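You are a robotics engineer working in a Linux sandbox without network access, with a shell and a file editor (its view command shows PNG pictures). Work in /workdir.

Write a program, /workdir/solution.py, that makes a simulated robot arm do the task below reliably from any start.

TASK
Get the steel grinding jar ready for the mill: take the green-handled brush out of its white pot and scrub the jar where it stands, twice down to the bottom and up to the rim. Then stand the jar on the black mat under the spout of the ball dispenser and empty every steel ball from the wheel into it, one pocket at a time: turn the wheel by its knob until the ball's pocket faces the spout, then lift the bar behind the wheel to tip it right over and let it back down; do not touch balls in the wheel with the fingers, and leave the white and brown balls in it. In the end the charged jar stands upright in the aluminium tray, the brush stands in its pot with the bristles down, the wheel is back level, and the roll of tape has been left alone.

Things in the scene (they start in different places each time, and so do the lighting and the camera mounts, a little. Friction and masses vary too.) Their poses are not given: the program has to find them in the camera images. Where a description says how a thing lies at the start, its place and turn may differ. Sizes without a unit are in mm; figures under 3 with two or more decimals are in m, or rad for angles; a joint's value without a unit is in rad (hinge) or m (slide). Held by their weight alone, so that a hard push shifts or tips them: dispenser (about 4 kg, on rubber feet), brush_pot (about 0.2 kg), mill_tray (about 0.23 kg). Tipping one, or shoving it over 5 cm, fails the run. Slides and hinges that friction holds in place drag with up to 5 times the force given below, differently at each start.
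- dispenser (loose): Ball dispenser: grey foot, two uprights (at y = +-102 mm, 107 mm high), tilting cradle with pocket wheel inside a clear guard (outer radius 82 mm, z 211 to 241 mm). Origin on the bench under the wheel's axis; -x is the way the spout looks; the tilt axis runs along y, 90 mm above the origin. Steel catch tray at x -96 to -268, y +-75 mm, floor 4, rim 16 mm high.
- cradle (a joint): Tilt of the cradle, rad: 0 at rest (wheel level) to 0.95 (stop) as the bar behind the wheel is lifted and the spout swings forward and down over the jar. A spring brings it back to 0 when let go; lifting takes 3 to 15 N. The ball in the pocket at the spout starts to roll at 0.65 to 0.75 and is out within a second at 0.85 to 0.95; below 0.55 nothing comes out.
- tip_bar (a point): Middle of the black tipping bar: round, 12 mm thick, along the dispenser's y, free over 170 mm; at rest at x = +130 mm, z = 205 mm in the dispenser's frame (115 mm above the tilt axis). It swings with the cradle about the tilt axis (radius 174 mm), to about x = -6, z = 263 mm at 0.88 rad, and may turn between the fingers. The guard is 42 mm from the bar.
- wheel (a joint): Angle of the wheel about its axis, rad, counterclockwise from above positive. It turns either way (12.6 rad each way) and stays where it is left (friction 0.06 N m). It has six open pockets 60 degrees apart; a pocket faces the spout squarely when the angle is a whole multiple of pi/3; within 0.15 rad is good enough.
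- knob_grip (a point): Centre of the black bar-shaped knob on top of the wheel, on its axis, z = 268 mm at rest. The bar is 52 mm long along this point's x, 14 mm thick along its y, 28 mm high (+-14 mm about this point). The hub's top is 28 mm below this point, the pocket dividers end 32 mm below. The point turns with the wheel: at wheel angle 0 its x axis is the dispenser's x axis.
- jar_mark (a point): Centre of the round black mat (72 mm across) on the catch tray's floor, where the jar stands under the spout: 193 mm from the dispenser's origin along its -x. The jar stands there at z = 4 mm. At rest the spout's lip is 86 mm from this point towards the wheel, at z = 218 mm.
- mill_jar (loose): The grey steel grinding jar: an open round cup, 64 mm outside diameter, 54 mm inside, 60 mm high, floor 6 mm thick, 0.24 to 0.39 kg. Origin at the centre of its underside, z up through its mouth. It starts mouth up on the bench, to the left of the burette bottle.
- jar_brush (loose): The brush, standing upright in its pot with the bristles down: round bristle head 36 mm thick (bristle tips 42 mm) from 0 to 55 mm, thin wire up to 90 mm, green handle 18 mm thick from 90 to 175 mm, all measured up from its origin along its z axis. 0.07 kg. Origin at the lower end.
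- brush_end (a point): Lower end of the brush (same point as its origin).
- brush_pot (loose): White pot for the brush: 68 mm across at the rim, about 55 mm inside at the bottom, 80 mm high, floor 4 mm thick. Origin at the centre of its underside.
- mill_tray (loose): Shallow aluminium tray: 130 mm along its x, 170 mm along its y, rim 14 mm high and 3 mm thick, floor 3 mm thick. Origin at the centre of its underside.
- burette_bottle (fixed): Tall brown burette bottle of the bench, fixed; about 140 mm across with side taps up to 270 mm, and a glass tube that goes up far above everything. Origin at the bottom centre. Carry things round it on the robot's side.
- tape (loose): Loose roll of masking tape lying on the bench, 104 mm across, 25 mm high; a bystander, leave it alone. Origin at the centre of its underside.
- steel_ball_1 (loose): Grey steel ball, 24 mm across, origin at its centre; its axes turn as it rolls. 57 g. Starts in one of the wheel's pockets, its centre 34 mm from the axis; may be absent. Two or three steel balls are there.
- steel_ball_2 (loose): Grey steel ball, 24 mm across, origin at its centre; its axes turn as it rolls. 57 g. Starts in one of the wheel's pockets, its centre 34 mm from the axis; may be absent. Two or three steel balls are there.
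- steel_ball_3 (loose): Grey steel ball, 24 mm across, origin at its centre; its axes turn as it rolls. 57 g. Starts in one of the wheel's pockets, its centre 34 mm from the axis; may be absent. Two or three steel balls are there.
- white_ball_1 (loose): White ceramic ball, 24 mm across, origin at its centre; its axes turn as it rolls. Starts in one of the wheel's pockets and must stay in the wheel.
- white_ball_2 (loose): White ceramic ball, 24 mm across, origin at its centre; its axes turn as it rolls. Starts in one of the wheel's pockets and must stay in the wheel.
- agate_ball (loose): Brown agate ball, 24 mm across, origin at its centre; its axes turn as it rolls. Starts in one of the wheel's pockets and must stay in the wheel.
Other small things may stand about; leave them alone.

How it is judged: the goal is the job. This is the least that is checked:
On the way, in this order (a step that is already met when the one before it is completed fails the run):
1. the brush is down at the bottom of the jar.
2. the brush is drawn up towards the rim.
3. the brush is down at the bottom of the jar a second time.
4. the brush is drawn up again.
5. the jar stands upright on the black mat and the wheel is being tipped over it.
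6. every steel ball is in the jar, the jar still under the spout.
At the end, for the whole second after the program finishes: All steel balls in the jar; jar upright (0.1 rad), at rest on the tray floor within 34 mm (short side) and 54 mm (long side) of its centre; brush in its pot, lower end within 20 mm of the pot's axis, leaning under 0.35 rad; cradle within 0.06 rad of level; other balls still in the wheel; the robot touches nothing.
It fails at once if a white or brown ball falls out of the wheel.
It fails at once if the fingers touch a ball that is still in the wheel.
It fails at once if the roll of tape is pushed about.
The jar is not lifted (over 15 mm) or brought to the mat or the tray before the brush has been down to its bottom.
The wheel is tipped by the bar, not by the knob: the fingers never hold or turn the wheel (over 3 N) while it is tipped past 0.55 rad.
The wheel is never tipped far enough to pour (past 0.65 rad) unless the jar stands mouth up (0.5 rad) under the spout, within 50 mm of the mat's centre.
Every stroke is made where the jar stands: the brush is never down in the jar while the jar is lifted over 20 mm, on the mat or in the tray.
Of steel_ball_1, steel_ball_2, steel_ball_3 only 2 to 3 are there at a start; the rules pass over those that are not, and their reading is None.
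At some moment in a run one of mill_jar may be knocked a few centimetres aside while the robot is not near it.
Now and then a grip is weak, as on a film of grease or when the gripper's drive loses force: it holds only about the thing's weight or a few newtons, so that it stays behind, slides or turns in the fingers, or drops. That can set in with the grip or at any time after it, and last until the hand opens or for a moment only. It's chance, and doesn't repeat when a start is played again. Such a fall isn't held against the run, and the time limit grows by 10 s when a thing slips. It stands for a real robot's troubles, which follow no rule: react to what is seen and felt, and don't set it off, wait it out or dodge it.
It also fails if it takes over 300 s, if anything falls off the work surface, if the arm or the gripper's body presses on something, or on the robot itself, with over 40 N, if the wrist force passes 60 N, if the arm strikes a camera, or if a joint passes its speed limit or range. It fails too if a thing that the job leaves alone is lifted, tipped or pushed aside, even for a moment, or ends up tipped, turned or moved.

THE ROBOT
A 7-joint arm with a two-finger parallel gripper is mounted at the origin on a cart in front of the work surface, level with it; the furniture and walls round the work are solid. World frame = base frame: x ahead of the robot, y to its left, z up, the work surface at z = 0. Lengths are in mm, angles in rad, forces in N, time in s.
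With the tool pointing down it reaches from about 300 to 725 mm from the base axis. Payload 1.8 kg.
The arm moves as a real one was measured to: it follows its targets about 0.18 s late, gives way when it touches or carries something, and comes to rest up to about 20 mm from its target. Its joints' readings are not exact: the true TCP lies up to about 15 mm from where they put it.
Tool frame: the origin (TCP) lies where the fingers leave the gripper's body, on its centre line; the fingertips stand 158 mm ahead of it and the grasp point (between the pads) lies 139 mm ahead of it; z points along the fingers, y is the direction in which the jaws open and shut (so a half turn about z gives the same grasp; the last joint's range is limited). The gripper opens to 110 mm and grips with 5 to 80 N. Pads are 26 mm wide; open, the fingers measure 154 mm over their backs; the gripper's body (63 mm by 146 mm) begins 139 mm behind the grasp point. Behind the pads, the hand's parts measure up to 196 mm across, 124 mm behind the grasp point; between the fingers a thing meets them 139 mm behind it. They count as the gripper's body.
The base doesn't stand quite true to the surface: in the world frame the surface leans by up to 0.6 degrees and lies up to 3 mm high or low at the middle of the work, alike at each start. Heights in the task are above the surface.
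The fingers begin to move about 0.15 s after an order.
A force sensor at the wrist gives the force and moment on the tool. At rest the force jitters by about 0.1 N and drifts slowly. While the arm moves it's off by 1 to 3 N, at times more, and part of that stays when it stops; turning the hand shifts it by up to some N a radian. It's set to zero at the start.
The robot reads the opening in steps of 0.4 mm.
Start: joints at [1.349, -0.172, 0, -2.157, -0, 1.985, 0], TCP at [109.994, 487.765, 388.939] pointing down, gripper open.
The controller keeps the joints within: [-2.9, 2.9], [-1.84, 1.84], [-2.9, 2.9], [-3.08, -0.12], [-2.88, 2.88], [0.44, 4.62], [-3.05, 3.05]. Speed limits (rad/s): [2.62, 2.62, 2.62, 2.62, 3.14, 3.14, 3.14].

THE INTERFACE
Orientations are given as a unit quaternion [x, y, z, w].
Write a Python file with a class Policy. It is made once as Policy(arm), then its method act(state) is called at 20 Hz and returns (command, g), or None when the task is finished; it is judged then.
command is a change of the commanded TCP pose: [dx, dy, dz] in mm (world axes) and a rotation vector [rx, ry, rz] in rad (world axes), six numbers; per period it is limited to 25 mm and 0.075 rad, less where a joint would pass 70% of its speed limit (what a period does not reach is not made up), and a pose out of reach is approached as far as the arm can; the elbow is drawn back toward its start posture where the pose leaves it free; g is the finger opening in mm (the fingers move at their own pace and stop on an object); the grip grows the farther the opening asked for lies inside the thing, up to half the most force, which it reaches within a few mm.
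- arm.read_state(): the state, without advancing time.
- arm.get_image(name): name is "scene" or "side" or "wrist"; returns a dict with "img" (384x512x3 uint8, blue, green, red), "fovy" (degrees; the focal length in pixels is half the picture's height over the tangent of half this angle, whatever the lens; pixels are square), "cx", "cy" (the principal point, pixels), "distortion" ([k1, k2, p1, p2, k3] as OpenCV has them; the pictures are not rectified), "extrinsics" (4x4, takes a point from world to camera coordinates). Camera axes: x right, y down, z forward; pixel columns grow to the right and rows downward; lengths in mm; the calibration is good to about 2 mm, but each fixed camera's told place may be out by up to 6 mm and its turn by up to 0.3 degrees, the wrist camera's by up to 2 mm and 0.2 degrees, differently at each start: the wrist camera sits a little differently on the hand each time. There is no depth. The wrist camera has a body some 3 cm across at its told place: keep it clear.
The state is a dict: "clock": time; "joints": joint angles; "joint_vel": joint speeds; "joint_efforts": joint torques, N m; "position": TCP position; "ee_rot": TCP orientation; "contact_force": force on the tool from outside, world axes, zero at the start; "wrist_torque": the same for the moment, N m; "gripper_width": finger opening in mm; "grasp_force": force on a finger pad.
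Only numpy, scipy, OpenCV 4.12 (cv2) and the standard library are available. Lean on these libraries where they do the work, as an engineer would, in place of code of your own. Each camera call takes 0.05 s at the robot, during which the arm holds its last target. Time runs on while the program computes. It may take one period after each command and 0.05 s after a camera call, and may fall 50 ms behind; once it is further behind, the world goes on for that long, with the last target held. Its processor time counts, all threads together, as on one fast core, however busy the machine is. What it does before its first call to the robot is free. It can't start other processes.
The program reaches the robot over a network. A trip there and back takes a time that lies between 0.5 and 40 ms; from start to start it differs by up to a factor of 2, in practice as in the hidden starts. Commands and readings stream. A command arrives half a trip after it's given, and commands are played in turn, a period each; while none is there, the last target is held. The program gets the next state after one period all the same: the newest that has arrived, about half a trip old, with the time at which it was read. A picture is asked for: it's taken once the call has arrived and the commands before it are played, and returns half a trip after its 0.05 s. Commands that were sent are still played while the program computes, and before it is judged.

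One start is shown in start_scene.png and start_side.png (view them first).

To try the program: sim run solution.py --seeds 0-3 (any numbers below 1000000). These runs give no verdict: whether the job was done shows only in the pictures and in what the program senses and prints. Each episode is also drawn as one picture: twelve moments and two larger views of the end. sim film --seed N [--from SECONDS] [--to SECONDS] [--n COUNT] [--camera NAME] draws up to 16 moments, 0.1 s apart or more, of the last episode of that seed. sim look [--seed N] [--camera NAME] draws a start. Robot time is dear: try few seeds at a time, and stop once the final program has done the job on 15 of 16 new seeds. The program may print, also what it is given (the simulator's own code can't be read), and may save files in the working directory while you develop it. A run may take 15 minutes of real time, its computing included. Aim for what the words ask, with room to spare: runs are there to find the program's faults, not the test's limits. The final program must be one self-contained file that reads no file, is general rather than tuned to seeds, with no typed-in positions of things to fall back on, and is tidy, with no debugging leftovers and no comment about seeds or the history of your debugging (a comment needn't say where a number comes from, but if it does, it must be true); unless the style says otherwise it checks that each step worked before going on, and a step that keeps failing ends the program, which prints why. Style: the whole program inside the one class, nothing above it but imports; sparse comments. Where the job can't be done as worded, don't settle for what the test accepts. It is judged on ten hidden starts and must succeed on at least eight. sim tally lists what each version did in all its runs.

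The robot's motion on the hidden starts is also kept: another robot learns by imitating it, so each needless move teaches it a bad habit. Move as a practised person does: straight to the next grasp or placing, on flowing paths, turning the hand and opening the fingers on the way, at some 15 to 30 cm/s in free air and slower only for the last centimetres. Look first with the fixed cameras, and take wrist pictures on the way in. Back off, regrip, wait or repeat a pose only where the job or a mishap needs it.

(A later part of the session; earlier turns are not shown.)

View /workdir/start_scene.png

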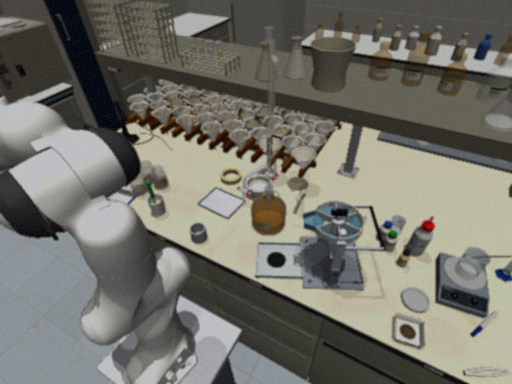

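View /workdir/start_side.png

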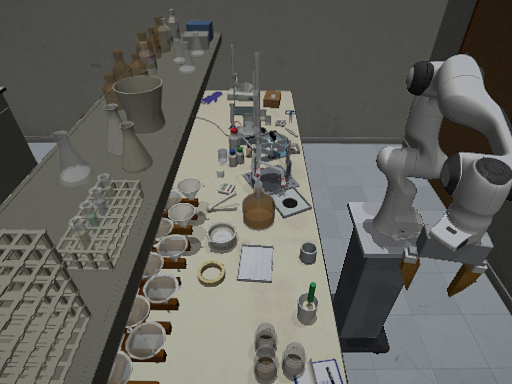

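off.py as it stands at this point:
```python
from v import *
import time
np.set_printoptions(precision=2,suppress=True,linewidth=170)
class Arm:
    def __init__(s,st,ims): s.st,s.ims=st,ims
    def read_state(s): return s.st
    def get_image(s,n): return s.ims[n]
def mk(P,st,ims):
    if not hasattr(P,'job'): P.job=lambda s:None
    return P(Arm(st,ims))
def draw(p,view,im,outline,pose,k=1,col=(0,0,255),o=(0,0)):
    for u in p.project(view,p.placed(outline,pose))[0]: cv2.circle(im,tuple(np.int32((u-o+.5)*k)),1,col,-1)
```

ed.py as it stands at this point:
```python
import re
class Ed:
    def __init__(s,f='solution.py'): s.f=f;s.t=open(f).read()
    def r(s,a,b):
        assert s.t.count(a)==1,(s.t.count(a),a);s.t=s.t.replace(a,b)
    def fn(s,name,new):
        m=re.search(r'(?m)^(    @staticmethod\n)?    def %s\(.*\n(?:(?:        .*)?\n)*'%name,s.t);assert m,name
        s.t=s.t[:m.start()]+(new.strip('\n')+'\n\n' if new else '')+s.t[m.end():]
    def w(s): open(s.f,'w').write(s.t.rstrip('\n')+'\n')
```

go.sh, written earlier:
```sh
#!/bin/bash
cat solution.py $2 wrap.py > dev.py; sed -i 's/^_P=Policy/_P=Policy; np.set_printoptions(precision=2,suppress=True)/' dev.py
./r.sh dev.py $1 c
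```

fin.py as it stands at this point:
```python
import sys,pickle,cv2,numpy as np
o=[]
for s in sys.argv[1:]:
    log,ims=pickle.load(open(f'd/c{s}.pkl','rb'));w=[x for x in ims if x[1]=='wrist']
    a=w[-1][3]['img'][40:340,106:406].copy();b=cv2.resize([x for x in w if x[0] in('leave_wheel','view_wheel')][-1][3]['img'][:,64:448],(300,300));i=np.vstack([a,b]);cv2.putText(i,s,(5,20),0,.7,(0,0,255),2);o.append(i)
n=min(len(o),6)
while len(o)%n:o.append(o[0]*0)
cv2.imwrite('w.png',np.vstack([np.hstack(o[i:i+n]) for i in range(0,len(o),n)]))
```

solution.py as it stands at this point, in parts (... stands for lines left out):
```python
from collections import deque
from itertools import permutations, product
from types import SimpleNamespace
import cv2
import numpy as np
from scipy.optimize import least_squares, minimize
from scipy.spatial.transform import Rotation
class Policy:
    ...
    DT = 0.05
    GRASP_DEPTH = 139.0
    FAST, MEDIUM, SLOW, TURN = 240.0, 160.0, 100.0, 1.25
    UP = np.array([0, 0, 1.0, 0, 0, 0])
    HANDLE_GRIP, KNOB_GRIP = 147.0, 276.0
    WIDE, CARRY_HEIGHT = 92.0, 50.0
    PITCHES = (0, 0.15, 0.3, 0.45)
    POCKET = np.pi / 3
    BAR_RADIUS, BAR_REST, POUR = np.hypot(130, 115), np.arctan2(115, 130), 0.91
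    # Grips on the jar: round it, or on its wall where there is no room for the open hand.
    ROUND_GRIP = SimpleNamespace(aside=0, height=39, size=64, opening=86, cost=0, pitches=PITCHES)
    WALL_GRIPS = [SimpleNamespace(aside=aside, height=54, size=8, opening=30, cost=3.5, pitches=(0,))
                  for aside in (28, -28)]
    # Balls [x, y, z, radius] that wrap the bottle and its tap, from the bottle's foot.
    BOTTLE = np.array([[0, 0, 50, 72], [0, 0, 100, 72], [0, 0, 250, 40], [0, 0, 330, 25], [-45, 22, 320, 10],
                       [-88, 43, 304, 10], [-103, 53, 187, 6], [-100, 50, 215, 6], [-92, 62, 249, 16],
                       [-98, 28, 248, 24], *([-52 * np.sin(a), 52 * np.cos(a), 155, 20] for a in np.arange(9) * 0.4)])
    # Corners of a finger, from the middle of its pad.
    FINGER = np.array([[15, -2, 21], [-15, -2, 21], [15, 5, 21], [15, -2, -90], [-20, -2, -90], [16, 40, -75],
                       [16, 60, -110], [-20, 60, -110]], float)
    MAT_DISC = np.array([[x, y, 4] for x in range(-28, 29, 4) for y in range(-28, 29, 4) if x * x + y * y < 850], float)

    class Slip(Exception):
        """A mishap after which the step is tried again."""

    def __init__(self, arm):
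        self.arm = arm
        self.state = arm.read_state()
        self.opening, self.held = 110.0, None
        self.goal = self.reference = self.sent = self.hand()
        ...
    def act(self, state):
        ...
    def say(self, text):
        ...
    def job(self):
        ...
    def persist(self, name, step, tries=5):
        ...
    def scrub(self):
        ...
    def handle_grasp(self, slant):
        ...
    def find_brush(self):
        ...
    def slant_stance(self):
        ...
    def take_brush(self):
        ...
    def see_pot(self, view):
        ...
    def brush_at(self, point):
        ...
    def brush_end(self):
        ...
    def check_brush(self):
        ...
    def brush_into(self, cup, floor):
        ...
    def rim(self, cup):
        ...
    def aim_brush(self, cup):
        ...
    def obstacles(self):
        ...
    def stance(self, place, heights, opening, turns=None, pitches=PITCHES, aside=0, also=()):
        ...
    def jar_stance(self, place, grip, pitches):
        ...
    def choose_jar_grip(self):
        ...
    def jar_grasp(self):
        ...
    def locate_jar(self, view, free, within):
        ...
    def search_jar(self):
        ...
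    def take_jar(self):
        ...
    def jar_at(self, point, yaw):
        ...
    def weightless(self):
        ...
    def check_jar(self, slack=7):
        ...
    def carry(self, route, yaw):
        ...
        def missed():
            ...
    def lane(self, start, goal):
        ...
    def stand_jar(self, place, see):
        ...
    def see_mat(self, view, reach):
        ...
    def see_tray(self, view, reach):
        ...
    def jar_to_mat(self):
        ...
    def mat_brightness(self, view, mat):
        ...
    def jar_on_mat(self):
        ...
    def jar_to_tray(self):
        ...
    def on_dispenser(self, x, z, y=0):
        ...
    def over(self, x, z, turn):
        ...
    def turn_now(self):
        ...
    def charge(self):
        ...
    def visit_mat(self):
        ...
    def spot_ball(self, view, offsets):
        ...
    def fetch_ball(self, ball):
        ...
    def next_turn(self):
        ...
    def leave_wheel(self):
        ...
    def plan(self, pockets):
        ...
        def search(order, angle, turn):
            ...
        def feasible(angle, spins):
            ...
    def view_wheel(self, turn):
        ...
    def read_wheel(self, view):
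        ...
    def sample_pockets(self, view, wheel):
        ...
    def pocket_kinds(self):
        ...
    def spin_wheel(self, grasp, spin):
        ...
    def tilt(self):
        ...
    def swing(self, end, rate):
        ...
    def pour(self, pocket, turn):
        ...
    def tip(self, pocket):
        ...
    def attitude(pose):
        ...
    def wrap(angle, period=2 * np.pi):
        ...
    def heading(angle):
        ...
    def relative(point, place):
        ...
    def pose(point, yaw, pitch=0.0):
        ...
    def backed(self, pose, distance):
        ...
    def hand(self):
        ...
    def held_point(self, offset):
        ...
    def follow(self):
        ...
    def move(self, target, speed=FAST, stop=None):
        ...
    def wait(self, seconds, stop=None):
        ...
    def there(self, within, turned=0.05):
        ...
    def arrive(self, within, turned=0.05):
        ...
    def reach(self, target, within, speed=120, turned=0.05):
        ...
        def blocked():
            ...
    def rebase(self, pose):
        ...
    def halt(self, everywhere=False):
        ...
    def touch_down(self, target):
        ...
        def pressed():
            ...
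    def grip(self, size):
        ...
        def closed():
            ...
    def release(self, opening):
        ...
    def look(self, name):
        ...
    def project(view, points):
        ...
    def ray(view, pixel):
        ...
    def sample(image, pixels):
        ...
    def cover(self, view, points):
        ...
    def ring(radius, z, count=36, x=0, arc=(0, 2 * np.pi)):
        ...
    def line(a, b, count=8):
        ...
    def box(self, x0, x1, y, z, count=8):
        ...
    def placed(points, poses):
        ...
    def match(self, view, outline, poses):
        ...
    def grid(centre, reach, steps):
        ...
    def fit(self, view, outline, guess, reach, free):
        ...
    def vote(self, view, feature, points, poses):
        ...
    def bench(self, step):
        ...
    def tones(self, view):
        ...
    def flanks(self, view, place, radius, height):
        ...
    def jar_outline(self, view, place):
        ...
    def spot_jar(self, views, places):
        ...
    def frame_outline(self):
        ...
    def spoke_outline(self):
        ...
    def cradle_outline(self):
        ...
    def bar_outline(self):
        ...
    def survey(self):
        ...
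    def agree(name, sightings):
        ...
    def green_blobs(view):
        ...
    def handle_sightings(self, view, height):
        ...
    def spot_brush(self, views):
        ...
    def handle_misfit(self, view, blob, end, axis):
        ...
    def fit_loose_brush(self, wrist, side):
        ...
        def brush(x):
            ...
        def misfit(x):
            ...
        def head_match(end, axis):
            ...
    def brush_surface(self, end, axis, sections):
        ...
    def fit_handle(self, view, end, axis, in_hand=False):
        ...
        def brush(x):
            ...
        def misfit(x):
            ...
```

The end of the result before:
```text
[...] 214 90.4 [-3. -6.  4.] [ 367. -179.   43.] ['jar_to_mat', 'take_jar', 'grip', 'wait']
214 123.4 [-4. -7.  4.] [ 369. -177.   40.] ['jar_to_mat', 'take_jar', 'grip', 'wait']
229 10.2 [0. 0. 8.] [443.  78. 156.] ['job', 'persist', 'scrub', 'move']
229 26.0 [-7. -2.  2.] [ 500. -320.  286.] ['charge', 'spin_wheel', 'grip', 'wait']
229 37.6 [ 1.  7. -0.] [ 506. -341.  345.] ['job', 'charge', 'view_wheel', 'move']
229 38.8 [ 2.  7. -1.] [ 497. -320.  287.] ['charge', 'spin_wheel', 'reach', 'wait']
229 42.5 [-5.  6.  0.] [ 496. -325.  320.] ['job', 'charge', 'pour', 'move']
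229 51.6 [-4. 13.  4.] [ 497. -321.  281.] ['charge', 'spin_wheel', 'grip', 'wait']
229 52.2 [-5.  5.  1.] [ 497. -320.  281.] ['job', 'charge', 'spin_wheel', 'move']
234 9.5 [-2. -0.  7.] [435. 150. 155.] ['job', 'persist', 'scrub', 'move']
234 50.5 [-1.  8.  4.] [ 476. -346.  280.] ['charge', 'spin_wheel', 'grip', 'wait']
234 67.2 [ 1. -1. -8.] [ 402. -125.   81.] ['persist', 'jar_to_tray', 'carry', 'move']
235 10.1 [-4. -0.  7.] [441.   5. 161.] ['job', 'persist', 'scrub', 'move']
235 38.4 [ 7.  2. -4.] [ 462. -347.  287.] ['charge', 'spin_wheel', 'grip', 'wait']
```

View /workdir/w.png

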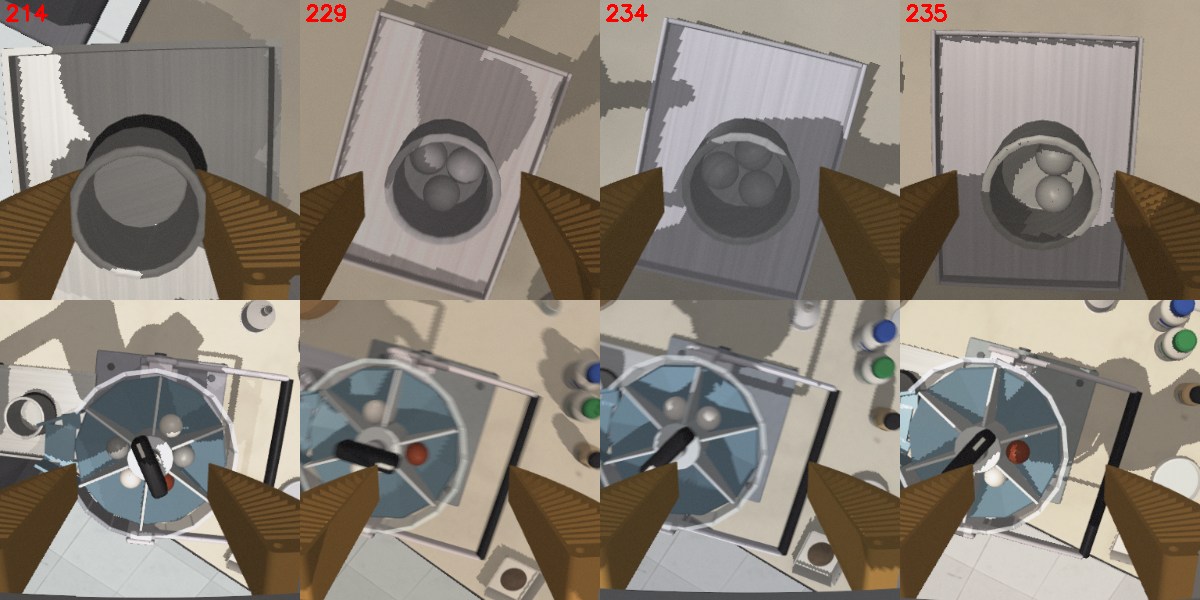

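```bash
cd /workdir && cat > t18.py <<'E'
from off import *
import pickle,sys
from solution import Policy
rows=[]
for s in sys.argv[1:]:
    log,ims=pickle.load(open(f'd/c{s}.pkl','rb'));p=mk(Policy,log[0][0],{x[1]:x[3] for x in ims[:3]});p.survey()
    for n in('scene','side'):
        T=[]
        for x in [x for x in ims if x[1]==n][:7]:
            p.arm.ims[n]=x[3];v=p.look(n);mat,black=p.mat_seen[n];u=np.int32(p.project(v,mat[:3]+[0,0,20]))
            im=cv2.resize(v.image[u[1]-24:u[1]+24,u[0]-24:u[0]+24],(240,240),interpolation=cv2.INTER_NEAREST);draw(p,v,im,p.ring(30,4,12),mat,5,o=u-24)
            b=p.mat_brightness(v,mat);cv2.putText(im,'%s %.0f b%.0f m%.0f %.2f'%(s,x[2]['clock'],black,np.median(b),np.mean(b<1.15*black+6)),(3,15),0,.5,(0,255,255),1);T.append(im)
        rows.append(np.hstack(T+[T[0]*0]*(7-len(T))))
cv2.imwrite('t.png',np.vstack(rows))
E
python3 t18.py 214 105 103 101
```

View /workdir/t.png

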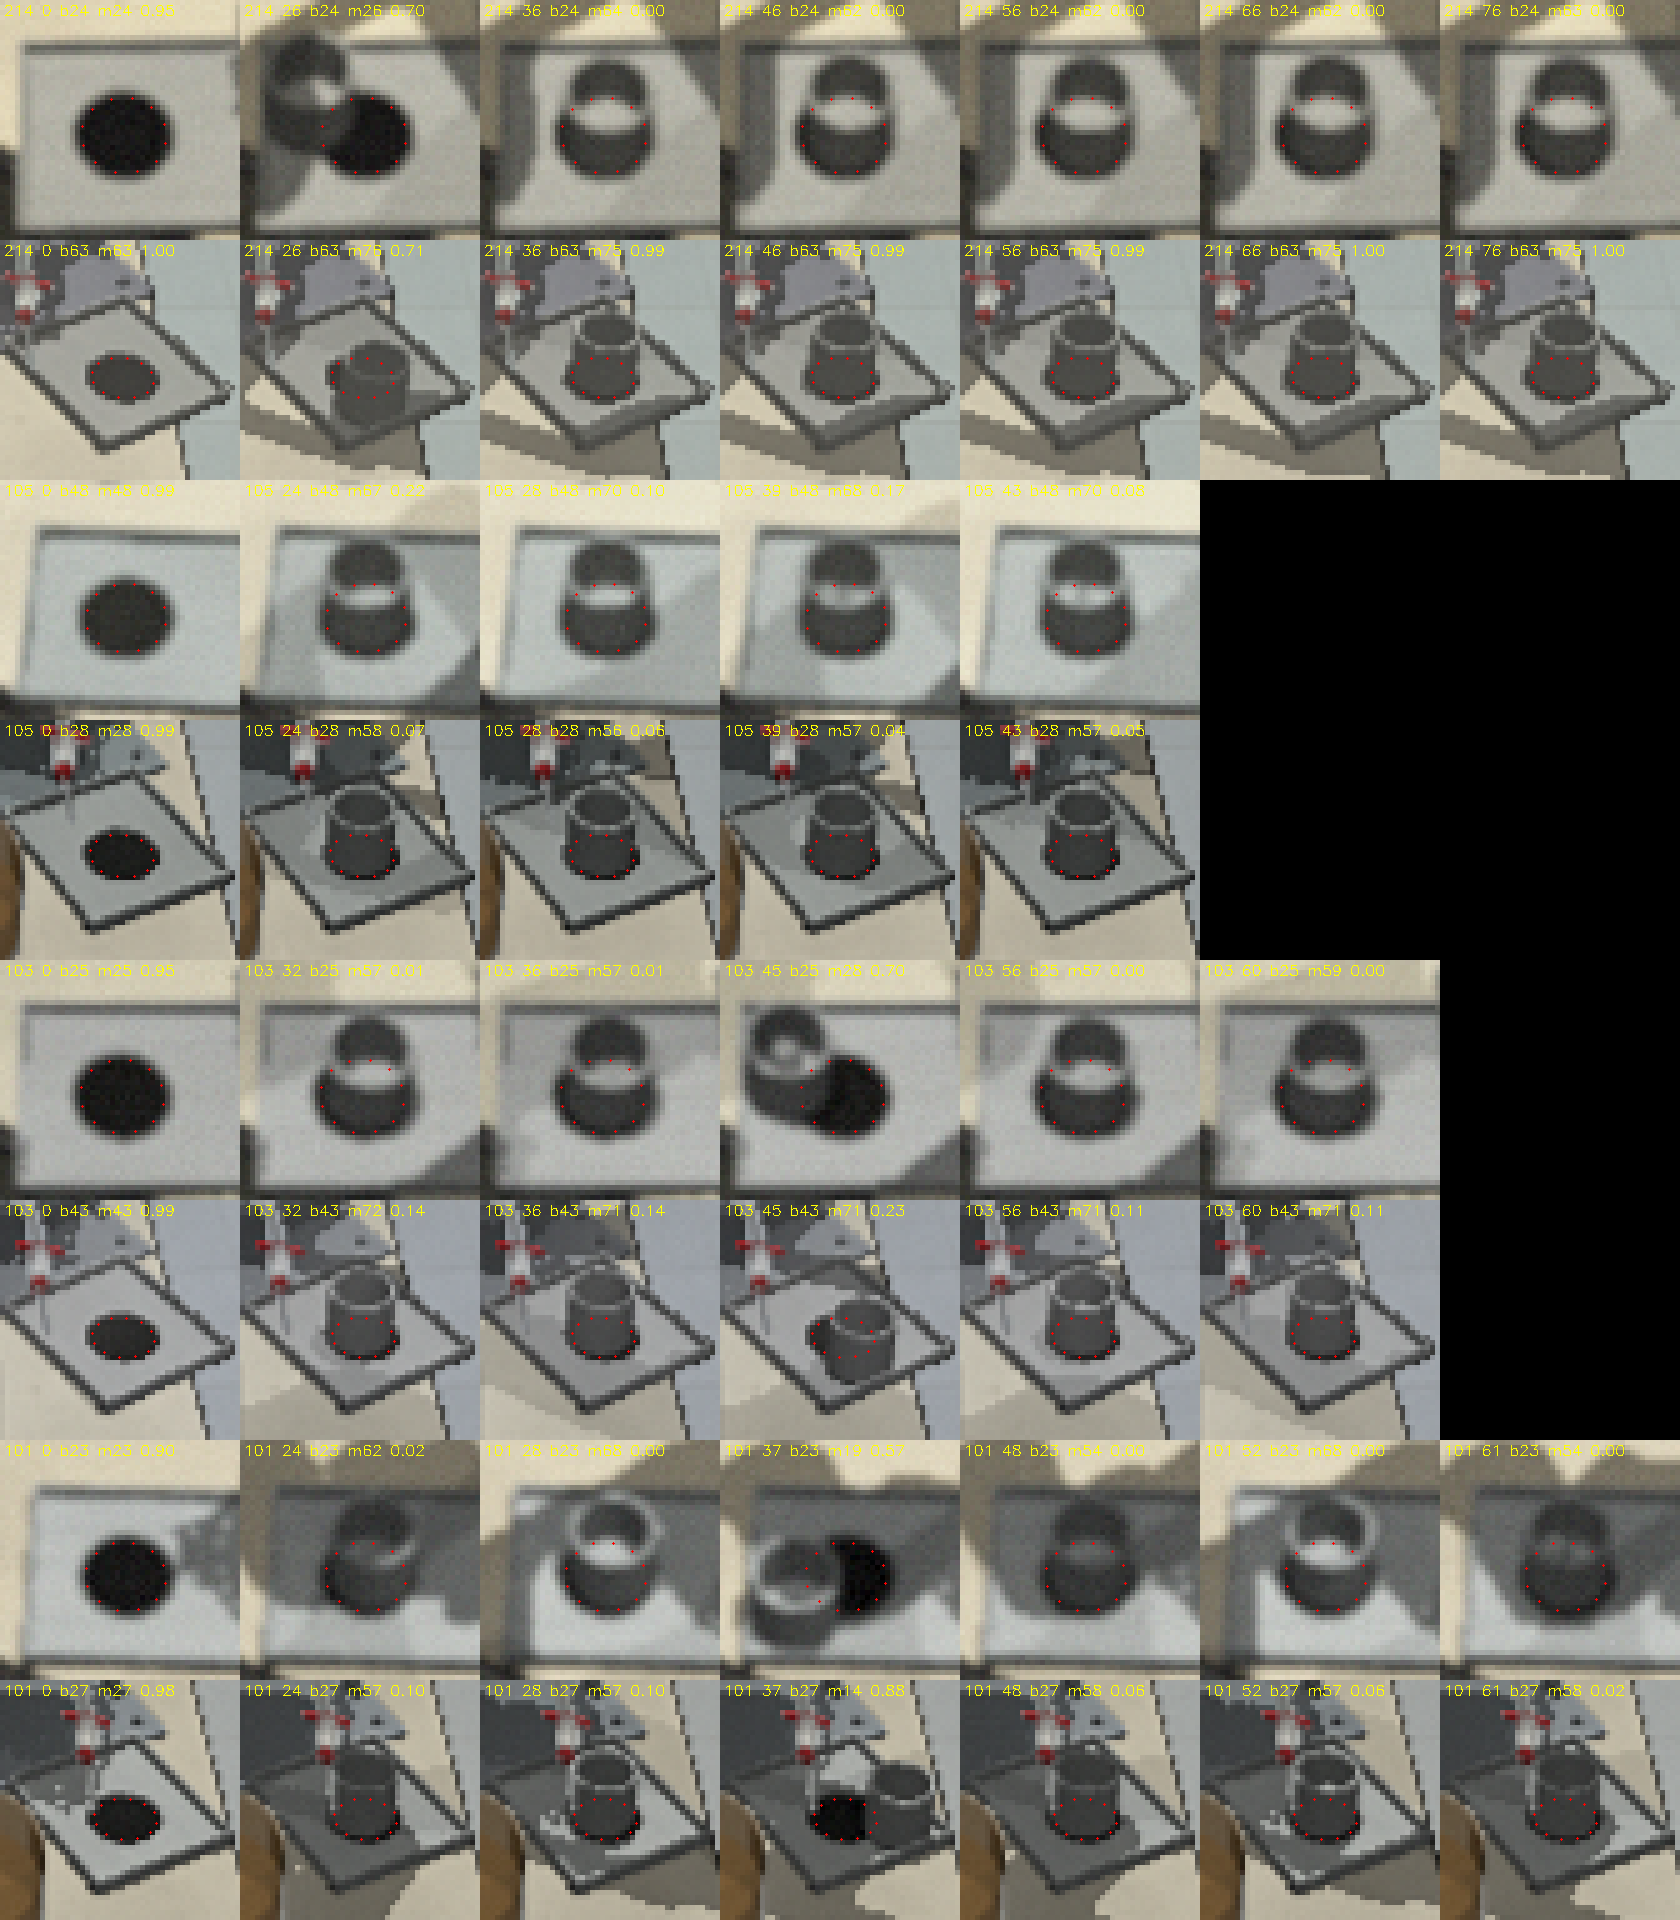

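```bash
cd /workdir && cat > t19.py <<'E'
from off import *
import pickle,sys,glob
from solution import Policy
R=[]
for f in sorted(glob.glob('d/c*.pkl')+glob.glob('old/c*.pkl')):
    log,ims=pickle.load(open(f,'rb'))
    J=[x for x in ims if x[0]=='jar_on_mat' or x[0]=='<listcomp>' and x[1]!='wrist' and x[2]['clock']>18]
    if len(J)<2 or J[0][1]!='scene' or J[1][1]!='side':continue
    p=mk(Policy,log[0][0],{x[1]:x[3] for x in ims[:3]});p.survey()
    G=p.grid(np.zeros(4),[66,66,0,0],[3,3,1,1]);D=np.linalg.norm(G,axis=1)
    for a,b in zip(J[::2],J[1::2]):
        t=time.time();S=[];bare=[]
        for x in(a,b):
            p.arm.ims[x[1]]=x[3];v=p.look(x[1]);mat,black=p.mat_seen[x[1]];bare.append(np.mean(p.mat_brightness(v,mat)<1.15*black+6))
            o=p.jar_outline(v,mat);o=o[o[:,2]>12]
            S.append(p.match(v,o,mat+G))
        s=(S[0]+S[1])/2;i=s.argmax();near=s[D<11].max();far=s[D>20].max()
        R.append((far-near,f,a[2]['clock'],np.array(bare),near,far,G[i][:2],time.time()-t))
R.sort(key=lambda r:r[0]);print(len(R))
for r in R:
    if r[0]>-.2 or max(r[3])>.33:print('%.2f %s %.0f %s near %.2f far %.2f %s %.3f'%r)
E
python3 t19.py
```

```text
Traceback (most recent call last):
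  File "/workdir/t19.py", line 6, in <module>
    log,ims=pickle.load(open(f,'rb'))
    ^^^^^^^
ValueError: too many values to unpack (expected 2)
```

```bash
cd /workdir && sed -i "s#d/c\*.pkl#d/c[0-9]*.pkl#" t19.py && python3 t19.py
```

```text
199
-0.26 d/c214.pkl 46 [0.   0.99] near 0.53 far 0.27 [-3. -3.] 0.028
-0.26 d/c214.pkl 66 [0. 1.] near 0.53 far 0.27 [-3. -3.] 0.029
-0.25 d/c214.pkl 96 [0. 1.] near 0.53 far 0.28 [-6. -3.] 0.029
-0.25 d/c214.pkl 36 [0.   0.99] near 0.53 far 0.28 [-6. -3.] 0.029
-0.25 d/c214.pkl 76 [0. 1.] near 0.52 far 0.27 [-6. -3.] 0.028
-0.24 d/c214.pkl 86 [0.   0.99] near 0.52 far 0.28 [-3. -3.] 0.027
-0.23 d/c214.pkl 56 [0.   0.99] near 0.53 far 0.29 [-6. -3.] 0.028
-0.20 d/c8.pkl 78 [0.   0.06] near 0.46 far 0.26 [-9. -6.] 0.019
-0.20 d/c102.pkl 41 [0.   0.04] near 0.52 far 0.32 [-3. -3.] 0.019
-0.19 d/c0.pkl 41 [0.   0.01] near 0.45 far 0.25 [ 0. -3.] 0.025
-0.19 old/c0.pkl 41 [0.   0.01] near 0.45 far 0.25 [ 0. -3.] 0.019
-0.19 d/c8.pkl 62 [0.   0.06] near 0.44 far 0.25 [-3. -9.] 0.018
-0.19 d/c100.pkl 52 [0.01 0.07] near 0.48 far 0.29 [0. 3.] 0.023
-0.19 d/c103.pkl 32 [0.01 0.14] near 0.46 far 0.27 [ 0. -9.] 0.019
-0.18 d/c9.pkl 25 [0.01 0.09] near 0.51 far 0.33 [-3. -3.] 0.019
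-0.18 old/c9.pkl 25 [0.01 0.09] near 0.51 far 0.33 [-3. -3.] 0.020
-0.18 d/c8.pkl 51 [0.   0.11] near 0.43 far 0.25 [ -6. -12.] 0.018
-0.18 d/c102.pkl 28 [0.   0.07] near 0.50 far 0.32 [-3. -3.] 0.019
-0.18 d/c12.pkl 30 [0.   0.03] near 0.44 far 0.26 [-6. -3.] 0.019
-0.18 old/c12.pkl 30 [0.   0.03] near 0.44 far 0.26 [-6. -3.] 0.021
-0.18 d/c8.pkl 47 [0.  0.1] near 0.42 far 0.24 [3. 6.] 0.018
-0.18 d/c3.pkl 27 [0.06 0.1 ] near 0.38 far 0.20 [ 0. -6.] 0.018
-0.18 old/c3.pkl 27 [0.06 0.1 ] near 0.38 far 0.20 [ 0. -6.] 0.019
-0.18 d/c5.pkl 45 [0.01 0.12] near 0.45 far 0.27 [-6. -3.] 0.018
-0.18 d/c23.pkl 68 [0. 0.] near 0.42 far 0.24 [-6. -3.] 0.018
-0.18 old/c23.pkl 68 [0. 0.] near 0.42 far 0.24 [-6. -3.] 0.022
-0.18 d/c103.pkl 56 [0.   0.11] near 0.42 far 0.24 [ 0. -9.] 0.019
-0.18 d/c104.pkl 63 [0. 0.] near 0.44 far 0.26 [-6. -3.] 0.019
-0.17 d/c8.pkl 74 [0.01 0.05] near 0.42 far 0.25 [ 0. 12.] 0.019
-0.17 d/c104.pkl 49 [0.   0.01] near 0.44 far 0.27 [-6. -3.] 0.018
-0.17 d/c100.pkl 43 [0.   0.08] near 0.50 far 0.33 [-9. -3.] 0.022
-0.17 d/c101.pkl 65 [0.   0.02] near 0.40 far 0.23 [-6.  3.] 0.019
-0.17 d/c5.pkl 58 [0.01 0.08] near 0.41 far 0.24 [-6.  0.] 0.018
-0.17 d/c42.pkl 69 [0. 0.] near 0.45 far 0.28 [-6. -3.] 0.018
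-0.17 d/c0.pkl 45 [0.   0.01] near 0.42 far 0.25 [ 0. -3.] 0.026
-0.17 old/c0.pkl 45 [0.   0.01] near 0.42 far 0.25 [ 0. -3.] 0.018
-0.17 d/c101.pkl 28 [0.  0.1] near 0.44 far 0.27 [-3.  3.] 0.019
-0.16 d/c40.pkl 64 [0.   0.03] near 0.46 far 0.29 [-3. -6.] 0.018
-0.16 d/c0.pkl 28 [0.   0.04] near 0.40 far 0.23 [ 0. -3.] 0.025
-0.16 old/c0.pkl 28 [0.   0.04] near 0.40 far 0.23 [ 0. -3.] 0.019
-0.16 d/c0.pkl 67 [0.   0.05] near 0.39 far 0.23 [ 0. -9.] 0.025
-0.16 old/c0.pkl 67 [0.   0.05] near 0.39 far 0.23 [ 0. -9.] 0.021
-0.16 d/c100.pkl 39 [0.   0.08] near 0.45 far 0.29 [-6. -3.] 0.023
-0.16 d/c102.pkl 38 [0.   0.04] near 0.48 far 0.32 [-3. -3.] 0.019
-0.16 d/c23.pkl 58 [0. 0.] near 0.39 far 0.24 [9. 0.] 0.018
-0.16 old/c23.pkl 58 [0. 0.] near 0.39 far 0.24 [9. 0.] 0.020
-0.16 d/c12.pkl 51 [0.   0.02] near 0.45 far 0.29 [-3. -3.] 0.018
-0.16 old/c12.pkl 51 [0.   0.02] near 0.45 far 0.29 [-3. -3.] 0.021
-0.16 d/c43.pkl 70 [0.13 0.05] near 0.44 far 0.29 [-3. -9.] 0.018
-0.16 d/c42.pkl 57 [0.   0.02] near 0.44 far 0.28 [-6. -3.] 0.018
-0.15 d/c3.pkl 40 [0.05 0.1 ] near 0.39 far 0.23 [ 0. -6.] 0.018
-0.15 old/c3.pkl 40 [0.05 0.1 ] near 0.39 far 0.23 [ 0. -6.] 0.019
-0.15 d/c23.pkl 54 [0. 0.] near 0.41 far 0.26 [9. 0.] 0.018
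-0.15 old/c23.pkl 54 [0. 0.] near 0.41 far 0.26 [9. 0.] 0.020
-0.15 d/c23.pkl 31 [0. 0.] near 0.40 far 0.24 [6. 0.] 0.018
-0.15 old/c23.pkl 31 [0. 0.] near 0.40 far 0.24 [6. 0.] 0.020
-0.15 d/c100.pkl 56 [0.   0.06] near 0.50 far 0.35 [-9. -3.] 0.023
-0.15 d/c0.pkl 32 [0.01 0.03] near 0.37 far 0.22 [ 0. -3.] 0.026
-0.15 old/c0.pkl 32 [0.01 0.03] near 0.37 far 0.22 [ 0. -3.] 0.019
-0.15 d/c12.pkl 39 [0.   0.02] near 0.42 far 0.27 [-3. -6.] 0.019
-0.15 old/c12.pkl 39 [0.   0.02] near 0.42 far 0.27 [-3. -6.] 0.021
-0.15 d/c2.pkl 64 [0. 0.] near 0.38 far 0.24 [3. 9.] 0.026
-0.15 old/c2.pkl 64 [0. 0.] near 0.38 far 0.24 [3. 9.] 0.020
-0.14 d/c0.pkl 70 [0.   0.06] near 0.37 far 0.22 [ 0. -9.] 0.025
-0.14 old/c0.pkl 70 [0.   0.06] near 0.37 far 0.22 [ 0. -9.] 0.019
-0.14 d/c2.pkl 68 [0. 0.] near 0.38 far 0.24 [3. 9.] 0.025
-0.14 old/c2.pkl 68 [0. 0.] near 0.38 far 0.24 [3. 9.] 0.021
-0.14 d/c101.pkl 52 [0.   0.06] near 0.43 far 0.29 [0. 6.] 0.019
-0.14 d/c234.pkl 28 [0. 0.] near 0.44 far 0.31 [9. 0.] 0.018
-0.14 d/c102.pkl 24 [0.   0.07] near 0.47 far 0.34 [6. 6.] 0.019
-0.13 d/c42.pkl 73 [0. 0.] near 0.47 far 0.34 [-6. -3.] 0.019
-0.13 d/c103.pkl 36 [0.01 0.14] near 0.45 far 0.32 [ 0. -3.] 0.019
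-0.13 d/c23.pkl 72 [0. 0.] near 0.38 far 0.25 [6. 0.] 0.018
-0.13 old/c23.pkl 72 [0. 0.] near 0.38 far 0.25 [6. 0.] 0.020
-0.13 d/c234.pkl 31 [0. 0.] near 0.43 far 0.30 [9. 0.] 0.019
-0.12 d/c103.pkl 60 [0.   0.11] near 0.41 far 0.29 [-3. -6.] 0.019
-0.12 d/c23.pkl 34 [0. 0.] near 0.37 far 0.25 [ 9. -3.] 0.018
-0.12 old/c23.pkl 34 [0. 0.] near 0.37 far 0.25 [ 9. -3.] 0.019
-0.11 d/c1.pkl 34 [0.   0.06] near 0.33 far 0.22 [  0. -12.] 0.025
-0.11 d/c42.pkl 60 [0.   0.03] near 0.47 far 0.37 [-3. -3.] 0.018
-0.10 d/c229.pkl 28 [0. 0.] near 0.39 far 0.28 [-3. -9.] 0.019
-0.10 d/c2.pkl 31 [0.01 0.09] near 0.38 far 0.28 [9. 3.] 0.025
-0.10 old/c2.pkl 31 [0.01 0.09] near 0.38 far 0.28 [9. 3.] 0.020
-0.09 d/c2.pkl 28 [0.02 0.1 ] near 0.39 far 0.30 [9. 3.] 0.026
-0.09 old/c2.pkl 28 [0.02 0.1 ] near 0.39 far 0.30 [9. 3.] 0.021
-0.09 d/c11.pkl 65 [0.   0.03] near 0.42 far 0.33 [-12.  -6.] 0.018
-0.09 d/c234.pkl 41 [0. 0.] near 0.38 far 0.29 [-3. -6.] 0.018
-0.09 d/c1.pkl 67 [0.   0.06] near 0.32 far 0.23 [  0. -12.] 0.026
-0.09 d/c229.pkl 55 [0. 0.] near 0.36 far 0.27 [-3. 12.] 0.019
-0.09 d/c20.pkl 33 [0.05 0.11] near 0.46 far 0.37 [9. 0.] 0.019
-0.08 d/c20.pkl 49 [0.03 0.07] near 0.45 far 0.37 [ 9. -3.] 0.019
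-0.08 d/c234.pkl 44 [0. 0.] near 0.38 far 0.29 [-3. -6.] 0.018
-0.08 d/c229.pkl 59 [0. 0.] near 0.39 far 0.31 [-3.  6.] 0.018
-0.08 d/c234.pkl 54 [0. 0.] near 0.38 far 0.30 [-3. -6.] 0.018
-0.08 d/c229.pkl 42 [0. 0.] near 0.38 far 0.31 [-3. -9.] 0.019
-0.08 d/c11.pkl 50 [0.   0.04] near 0.42 far 0.35 [-12.  -6.] 0.019
-0.07 d/c234.pkl 57 [0. 0.] near 0.37 far 0.30 [-3. -6.] 0.018
-0.07 d/c229.pkl 45 [0. 0.] near 0.39 far 0.33 [-3. -9.] 0.019
-0.06 d/c1.pkl 78 [0.   0.06] near 0.31 far 0.24 [ -3. -12.] 0.026
-0.05 d/c229.pkl 31 [0. 0.] near 0.37 far 0.32 [-3. -9.] 0.019
-0.05 d/c2.pkl 46 [0.02 0.08] near 0.31 far 0.26 [  6. -12.] 0.025
-0.05 old/c2.pkl 46 [0.02 0.08] near 0.31 far 0.26 [  6. -12.] 0.020
-0.04 d/c2.pkl 43 [0.01 0.09] near 0.32 far 0.28 [  6. -12.] 0.025
-0.04 old/c2.pkl 43 [0.01 0.09] near 0.32 far 0.28 [  6. -12.] 0.020
-0.02 d/c104.pkl 60 [0. 0.] near 0.26 far 0.23 [6. 3.] 0.019
-0.01 d/c104.pkl 45 [0.   0.01] near 0.26 far 0.25 [ 3. -3.] 0.019
0.04 d/c14.pkl 46 [0.04 0.05] near 0.27 far 0.31 [12. 54.] 0.019
0.05 d/c14.pkl 61 [0.04 0.05] near 0.26 far 0.32 [12. 54.] 0.018
0.07 d/c100.pkl 29 [0.73 0.63] near 0.41 far 0.48 [33.  3.] 0.023
0.18 d/c2.pkl 54 [0.72 0.76] near 0.15 far 0.33 [-33. -15.] 0.025
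0.18 old/c2.pkl 54 [0.72 0.76] near 0.15 far 0.33 [-33. -15.] 0.020
0.21 d/c5.pkl 31 [0.83 0.9 ] near 0.21 far 0.41 [ 45. -15.] 0.018
0.21 d/c14.pkl 30 [0.9  0.91] near 0.11 far 0.32 [15. 66.] 0.018
0.29 d/c41.pkl 40 [0.08 0.67] near 0.17 far 0.46 [-42.  -3.] 0.018
0.29 d/c43.pkl 40 [0.45 0.58] near 0.07 far 0.37 [  9. -42.] 0.019
0.29 d/c8.pkl 37 [0.75 0.17] near 0.17 far 0.46 [18. 27.] 0.019
0.31 d/c1.pkl 46 [0.27 0.84] near 0.07 far 0.38 [-21. -39.] 0.027
0.31 d/c0.pkl 56 [0.7 0.6] near 0.01 far 0.33 [  3. -45.] 0.026
0.31 old/c0.pkl 56 [0.7 0.6] near 0.01 far 0.33 [  3. -45.] 0.020
0.32 d/c43.pkl 56 [0.42 0.9 ] near 0.16 far 0.48 [-57.   6.] 0.019
0.32 d/c40.pkl 41 [0.8  0.25] near 0.25 far 0.57 [24. 33.] 0.019
0.35 d/c101.pkl 37 [0.57 0.88] near 0.18 far 0.53 [-51.  12.] 0.019
0.35 d/c104.pkl 32 [0.66 0.82] near 0.11 far 0.46 [-51.  18.] 0.019
0.35 d/c11.pkl 34 [0.39 0.21] near 0.12 far 0.47 [-21.  24.] 0.019
0.35 d/c214.pkl 26 [0.7  0.71] near 0.10 far 0.46 [-9. 39.] 0.029
0.37 d/c23.pkl 43 [0.18 0.71] near 0.13 far 0.50 [-45.   0.] 0.018
0.37 old/c23.pkl 43 [0.18 0.71] near 0.13 far 0.50 [-45.   0.] 0.019
0.42 d/c9.pkl 52 [0.08 0.72] near 0.06 far 0.48 [-30. -27.] 0.019
0.42 old/c9.pkl 52 [0.08 0.72] near 0.06 far 0.48 [-30. -27.] 0.020
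0.43 d/c17.pkl 29 [0.31 0.73] near 0.07 far 0.50 [-33. -45.] 0.024
0.43 old/c17.pkl 29 [0.31 0.73] near 0.07 far 0.50 [-33. -45.] 0.020
0.47 d/c42.pkl 39 [0.52 0.87] near 0.06 far 0.53 [-54.  15.] 0.019
0.52 d/c103.pkl 45 [0.7  0.23] near 0.04 far 0.56 [-18.  36.] 0.019
0.52 d/c3.pkl 44 [0.06 0.78] near 0.02 far 0.54 [-45.  -9.] 0.019
0.52 old/c3.pkl 44 [0.06 0.78] near 0.02 far 0.54 [-45.  -9.] 0.021
```

```bash
cd /workdir && cat > e9.py <<'E'
from ed import Ed
e=Ed()
e.fn('jar_on_mat','''
    def jar_on_mat(self):
        """To the fixed cameras, a jar that has been moved fits better off the mat, and bares the mat's black."""
        offsets = self.grid(np.zeros(4), [66, 66, 0, 0], [3, 3, 1, 1])
        matches, bare = 0, []
        for name, (mat, black) in self.mat_seen.items():
            view = self.look(name)
            outline = self.jar_outline(view, mat)
            matches = matches + self.match(view, outline[outline[:, 2] > 12], mat + offsets) / 2
            bare.append(np.mean(self.mat_brightness(view, mat) < 1.15 * black + 6))
        distances = np.linalg.norm(offsets, axis=1)
        self.doubt = matches[distances > 20].max() - matches[distances < 11].max() + 0.25 * min(bare)
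        return self.doubt < self.doubt_allowed

    def off_mat(self):
        return np.linalg.norm((self.jar - self.mat)[:2]) > 12

    def restore_jar(self):
        """Follows up the fixed cameras' doubt with the hand's camera."""
        yield from self.visit_mat()
        if self.off_mat():
            self.say("the jar has been moved off the mat")
            yield from self.persist("standing the jar on the mat", self.jar_to_mat)
        else:
            self.doubt_allowed = self.doubt + 0.06
        self.doubt = 0
        yield from self.leave_mat()

    def leave_mat(self):
        yield from self.move(self.pose(np.r_[self.goal[:2], 305], self.dispenser[3] + np.pi))
        yield from self.move(self.over(-120, 350, np.pi))
''')
e.r('''        yield from self.move(self.pose(np.r_[self.goal[:2], 305], self.yaw))
        yield from self.move(self.over(-120, 350, np.pi))
''','')
e.r('''            if self.jar_moved:
                self.say("the jar has been moved off the mat")
                yield from self.visit_mat()
                yield from self.persist("standing the jar on the mat", self.jar_to_mat)
                self.jar_moved = False
''','''            if self.doubt >= self.doubt_allowed:
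                yield from self.restore_jar()
''')
e.r('''    def charge(self):
''','''    def charge(self):
        yield from self.leave_mat()
''')
e.r('''(yield from self.visit_mat()) and np.linalg.norm((self.jar - self.mat)[:2]) > 15:''','''(yield from self.visit_mat()) and self.off_mat():''')
e.r('''            astray = np.linalg.norm((self.jar - self.mat)[:2]) > 15
            if match < (0.49 if astray else 0.58)''','''            if match < (0.49 if self.off_mat() else 0.58)''')
e.r('''        self.jar_grip, self.cramped, self.jar_moved = self.ROUND_GRIP, False, False
''','''        self.jar_grip, self.cramped = self.ROUND_GRIP, False
        self.doubt, self.doubt_allowed = 0, 0.13
''')
e.w()
E
python3 e9.py; python3 -m pyflakes solution.py; awk 'length>120' solution.py; grep -n jar_moved solution.py; ./go.sh 214,236; python3 fin.py 214 236
```

View /workdir/w.png

```text
seed 214: ran (70.69 s, 0.11 s of it while the program computed)
  peaks (forces smoothed over 0.04 s; joint_speed as a share of its limit): {'wrist_N': 10.44, 'joint_speed': 0.41}
  printed:
     22.9 s  pockets: empty, steel, white, unseen, steel, white
     27.9 s  the jar has been moved off the mat
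     36.1 s  pockets: empty, steel, white, unseen, steel, white
     46.1 s  pockets: empty, empty, white, agate, steel, white
     59.6 s  pockets: empty, empty, white, agate, empty, white
     69.4 s  finished
    TAG 27117247_4652
seed 236: ran (60.29 s, 0.1 s of it while the program computed)
  peaks (forces smoothed over 0.04 s; joint_speed as a share of its limit): {'wrist_N': 11.09, 'joint_speed': 0.43}
  printed:
     24.5 s  pockets: white, steel, steel, unseen, empty, white
     36.7 s  pockets: white, empty, steel, unseen, empty, white
     48.8 s  pockets: white, empty, empty, agate, empty, white
     59.0 s  finished
    TAG 27105516_4651
seed 214 drawn, picture: /workdir/pics/film_144_214.png
seed 236 drawn, picture: /workdir/pics/film_144_236.png
2 run
```

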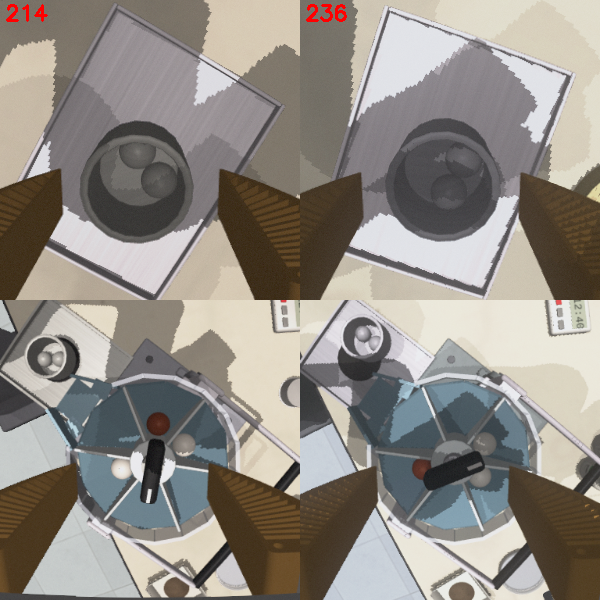

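```bash
cd /workdir && sed -i 's/self\.Slip/self.Mishap/g; s/class Slip(Exception)/class Mishap(Exception)/; s/# Balls \[x, y, z, radius\]/# Spheres [x, y, z, radius]/; s/"""A mishap after which the step is tried again."""/"""A slip, drop or bump after which the step is tried again."""/' solution.py && python3 -m pyflakes solution.py; awk 'length>120' solution.py; cat > mont.py <<'E'
import sys,re,subprocess,cv2,numpy as np
t=open(sys.argv[1]).read();T=[]
for s,f in re.findall(r'seed (\d+) drawn, picture: (\S+)',t):
    a=cv2.imread(f);blk=re.search(r'(?s)seed %s: .*?(?=\nseed )'%s,t)[0];tw=float(re.findall(r'([\d.]+) s  pockets',blk)[-1])+.35
    o=subprocess.run(f'sim film --seed {s} --from {tw} --to {tw+.1} --n 1 --camera wrist',shell=True,capture_output=True,text=True).stdout.split()[-1]
    w=cv2.imread(o)[:450,:600]
    i=np.vstack([a[700:1020,140:460],cv2.resize(w[:,60:510],(320,320)),cv2.resize(a[800:1120,740:1060],(320,320))]);cv2.putText(i,s,(5,20),0,.7,(0,0,255),2);T.append(i)
cv2.imwrite('w.png',np.hstack(T))
E
sim run solution.py --seeds 1000-1005 > f1.log 2>&1; cat f1.log; python3 mont.py f1.log
```

View /workdir/w.png

```text
seed 1000: ran (72.36 s, 0.12 s of it while the program computed)
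  peaks (forces smoothed over 0.04 s; joint_speed as a share of its limit): {'wrist_N': 10.04, 'joint_speed': 0.43}
  printed:
     24.6 s  pockets: steel, agate, steel, unseen, white, steel
     34.6 s  pockets: unseen, agate, steel, white, white, steel
     47.3 s  pockets: unseen, agate, empty, white, white, steel
     60.8 s  pockets: empty, agate, empty, white, white, empty
     71.1 s  finished
seed 1001: ran (67.51 s, 0.12 s of it while the program computed)
  peaks (forces smoothed over 0.04 s; joint_speed as a share of its limit): {'wrist_N': 15.43, 'joint_speed': 0.44}
  printed:
     23.8 s  pockets: steel, agate, white, unseen, empty, steel
     33.8 s  pockets: unseen, agate, white, white, empty, steel
     45.9 s  pockets: empty, agate, white, white, empty, empty
     47.2 s  a ball has missed the jar
     50.9 s  fetching the ball: the fingers closed to 13 mm on a thing of 24 mm
     66.2 s  finished
seed 1002: ran (63.38 s, 0.12 s of it while the program computed)
  peaks (forces smoothed over 0.04 s; joint_speed as a share of its limit): {'wrist_N': 14.29, 'joint_speed': 0.42}
  printed:
     23.9 s  pockets: agate, empty, steel, unseen, white, steel
     38.8 s  pockets: agate, empty, empty, white, white, steel
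     51.7 s  pockets: agate, empty, empty, white, white, empty
     62.1 s  finished
seed 1003: ran (71.08 s, 0.11 s of it while the program computed)
  peaks (forces smoothed over 0.04 s; joint_speed as a share of its limit): {'wrist_N': 12.58, 'joint_speed': 0.4}
  printed:
     24.1 s  pockets: agate, empty, white, unseen, steel, steel
     38.1 s  pockets: agate, empty, white, white, steel, empty
     43.1 s  the jar has been moved off the mat
     51.3 s  pockets: agate, empty, white, white, steel, empty
     59.8 s  pockets: agate, empty, white, white, empty, empty
     69.8 s  finished
seed 1004: ran (76.61 s, 0.34 s of it while the program computed)
  peaks (forces smoothed over 0.04 s; joint_speed as a share of its limit): {'wrist_N': 11.14, 'joint_speed': 0.41}
  printed:
      4.4 s  scrubbing the jar: the grip gave way
     29.3 s  pockets: white, agate, white, unseen, steel, empty
     44.1 s  pockets: white, agate, white, steel, empty, empty
     49.0 s  the jar has been moved off the mat
     57.2 s  pockets: white, agate, white, steel, empty, empty
     65.3 s  pockets: white, agate, white, empty, empty, empty
     75.3 s  finished
seed 1005: ran (73.06 s, 0.1 s of it while the program computed)
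  peaks (forces smoothed over 0.04 s; joint_speed as a share of its limit): {'wrist_N': 10.54, 'joint_speed': 0.42}
  printed:
     24.4 s  pockets: agate, steel, steel, unseen, white, white
     36.2 s  pockets: agate, empty, steel, unseen, white, white
     49.7 s  pockets: agate, empty, empty, steel, white, white
     62.0 s  pockets: agate, empty, empty, empty, white, white
     71.8 s  finished
seed 1000 drawn, picture: /workdir/pics/film_150_1000.png
seed 1001 drawn, picture: /workdir/pics/film_150_1001.png
seed 1002 drawn, picture: /workdir/pics/film_150_1002.png
seed 1003 drawn, picture: /workdir/pics/film_150_1003.png
seed 1004 drawn, picture: /workdir/pics/film_150_1004.png
seed 1005 drawn, picture: /workdir/pics/film_150_1005.png
6 run
```

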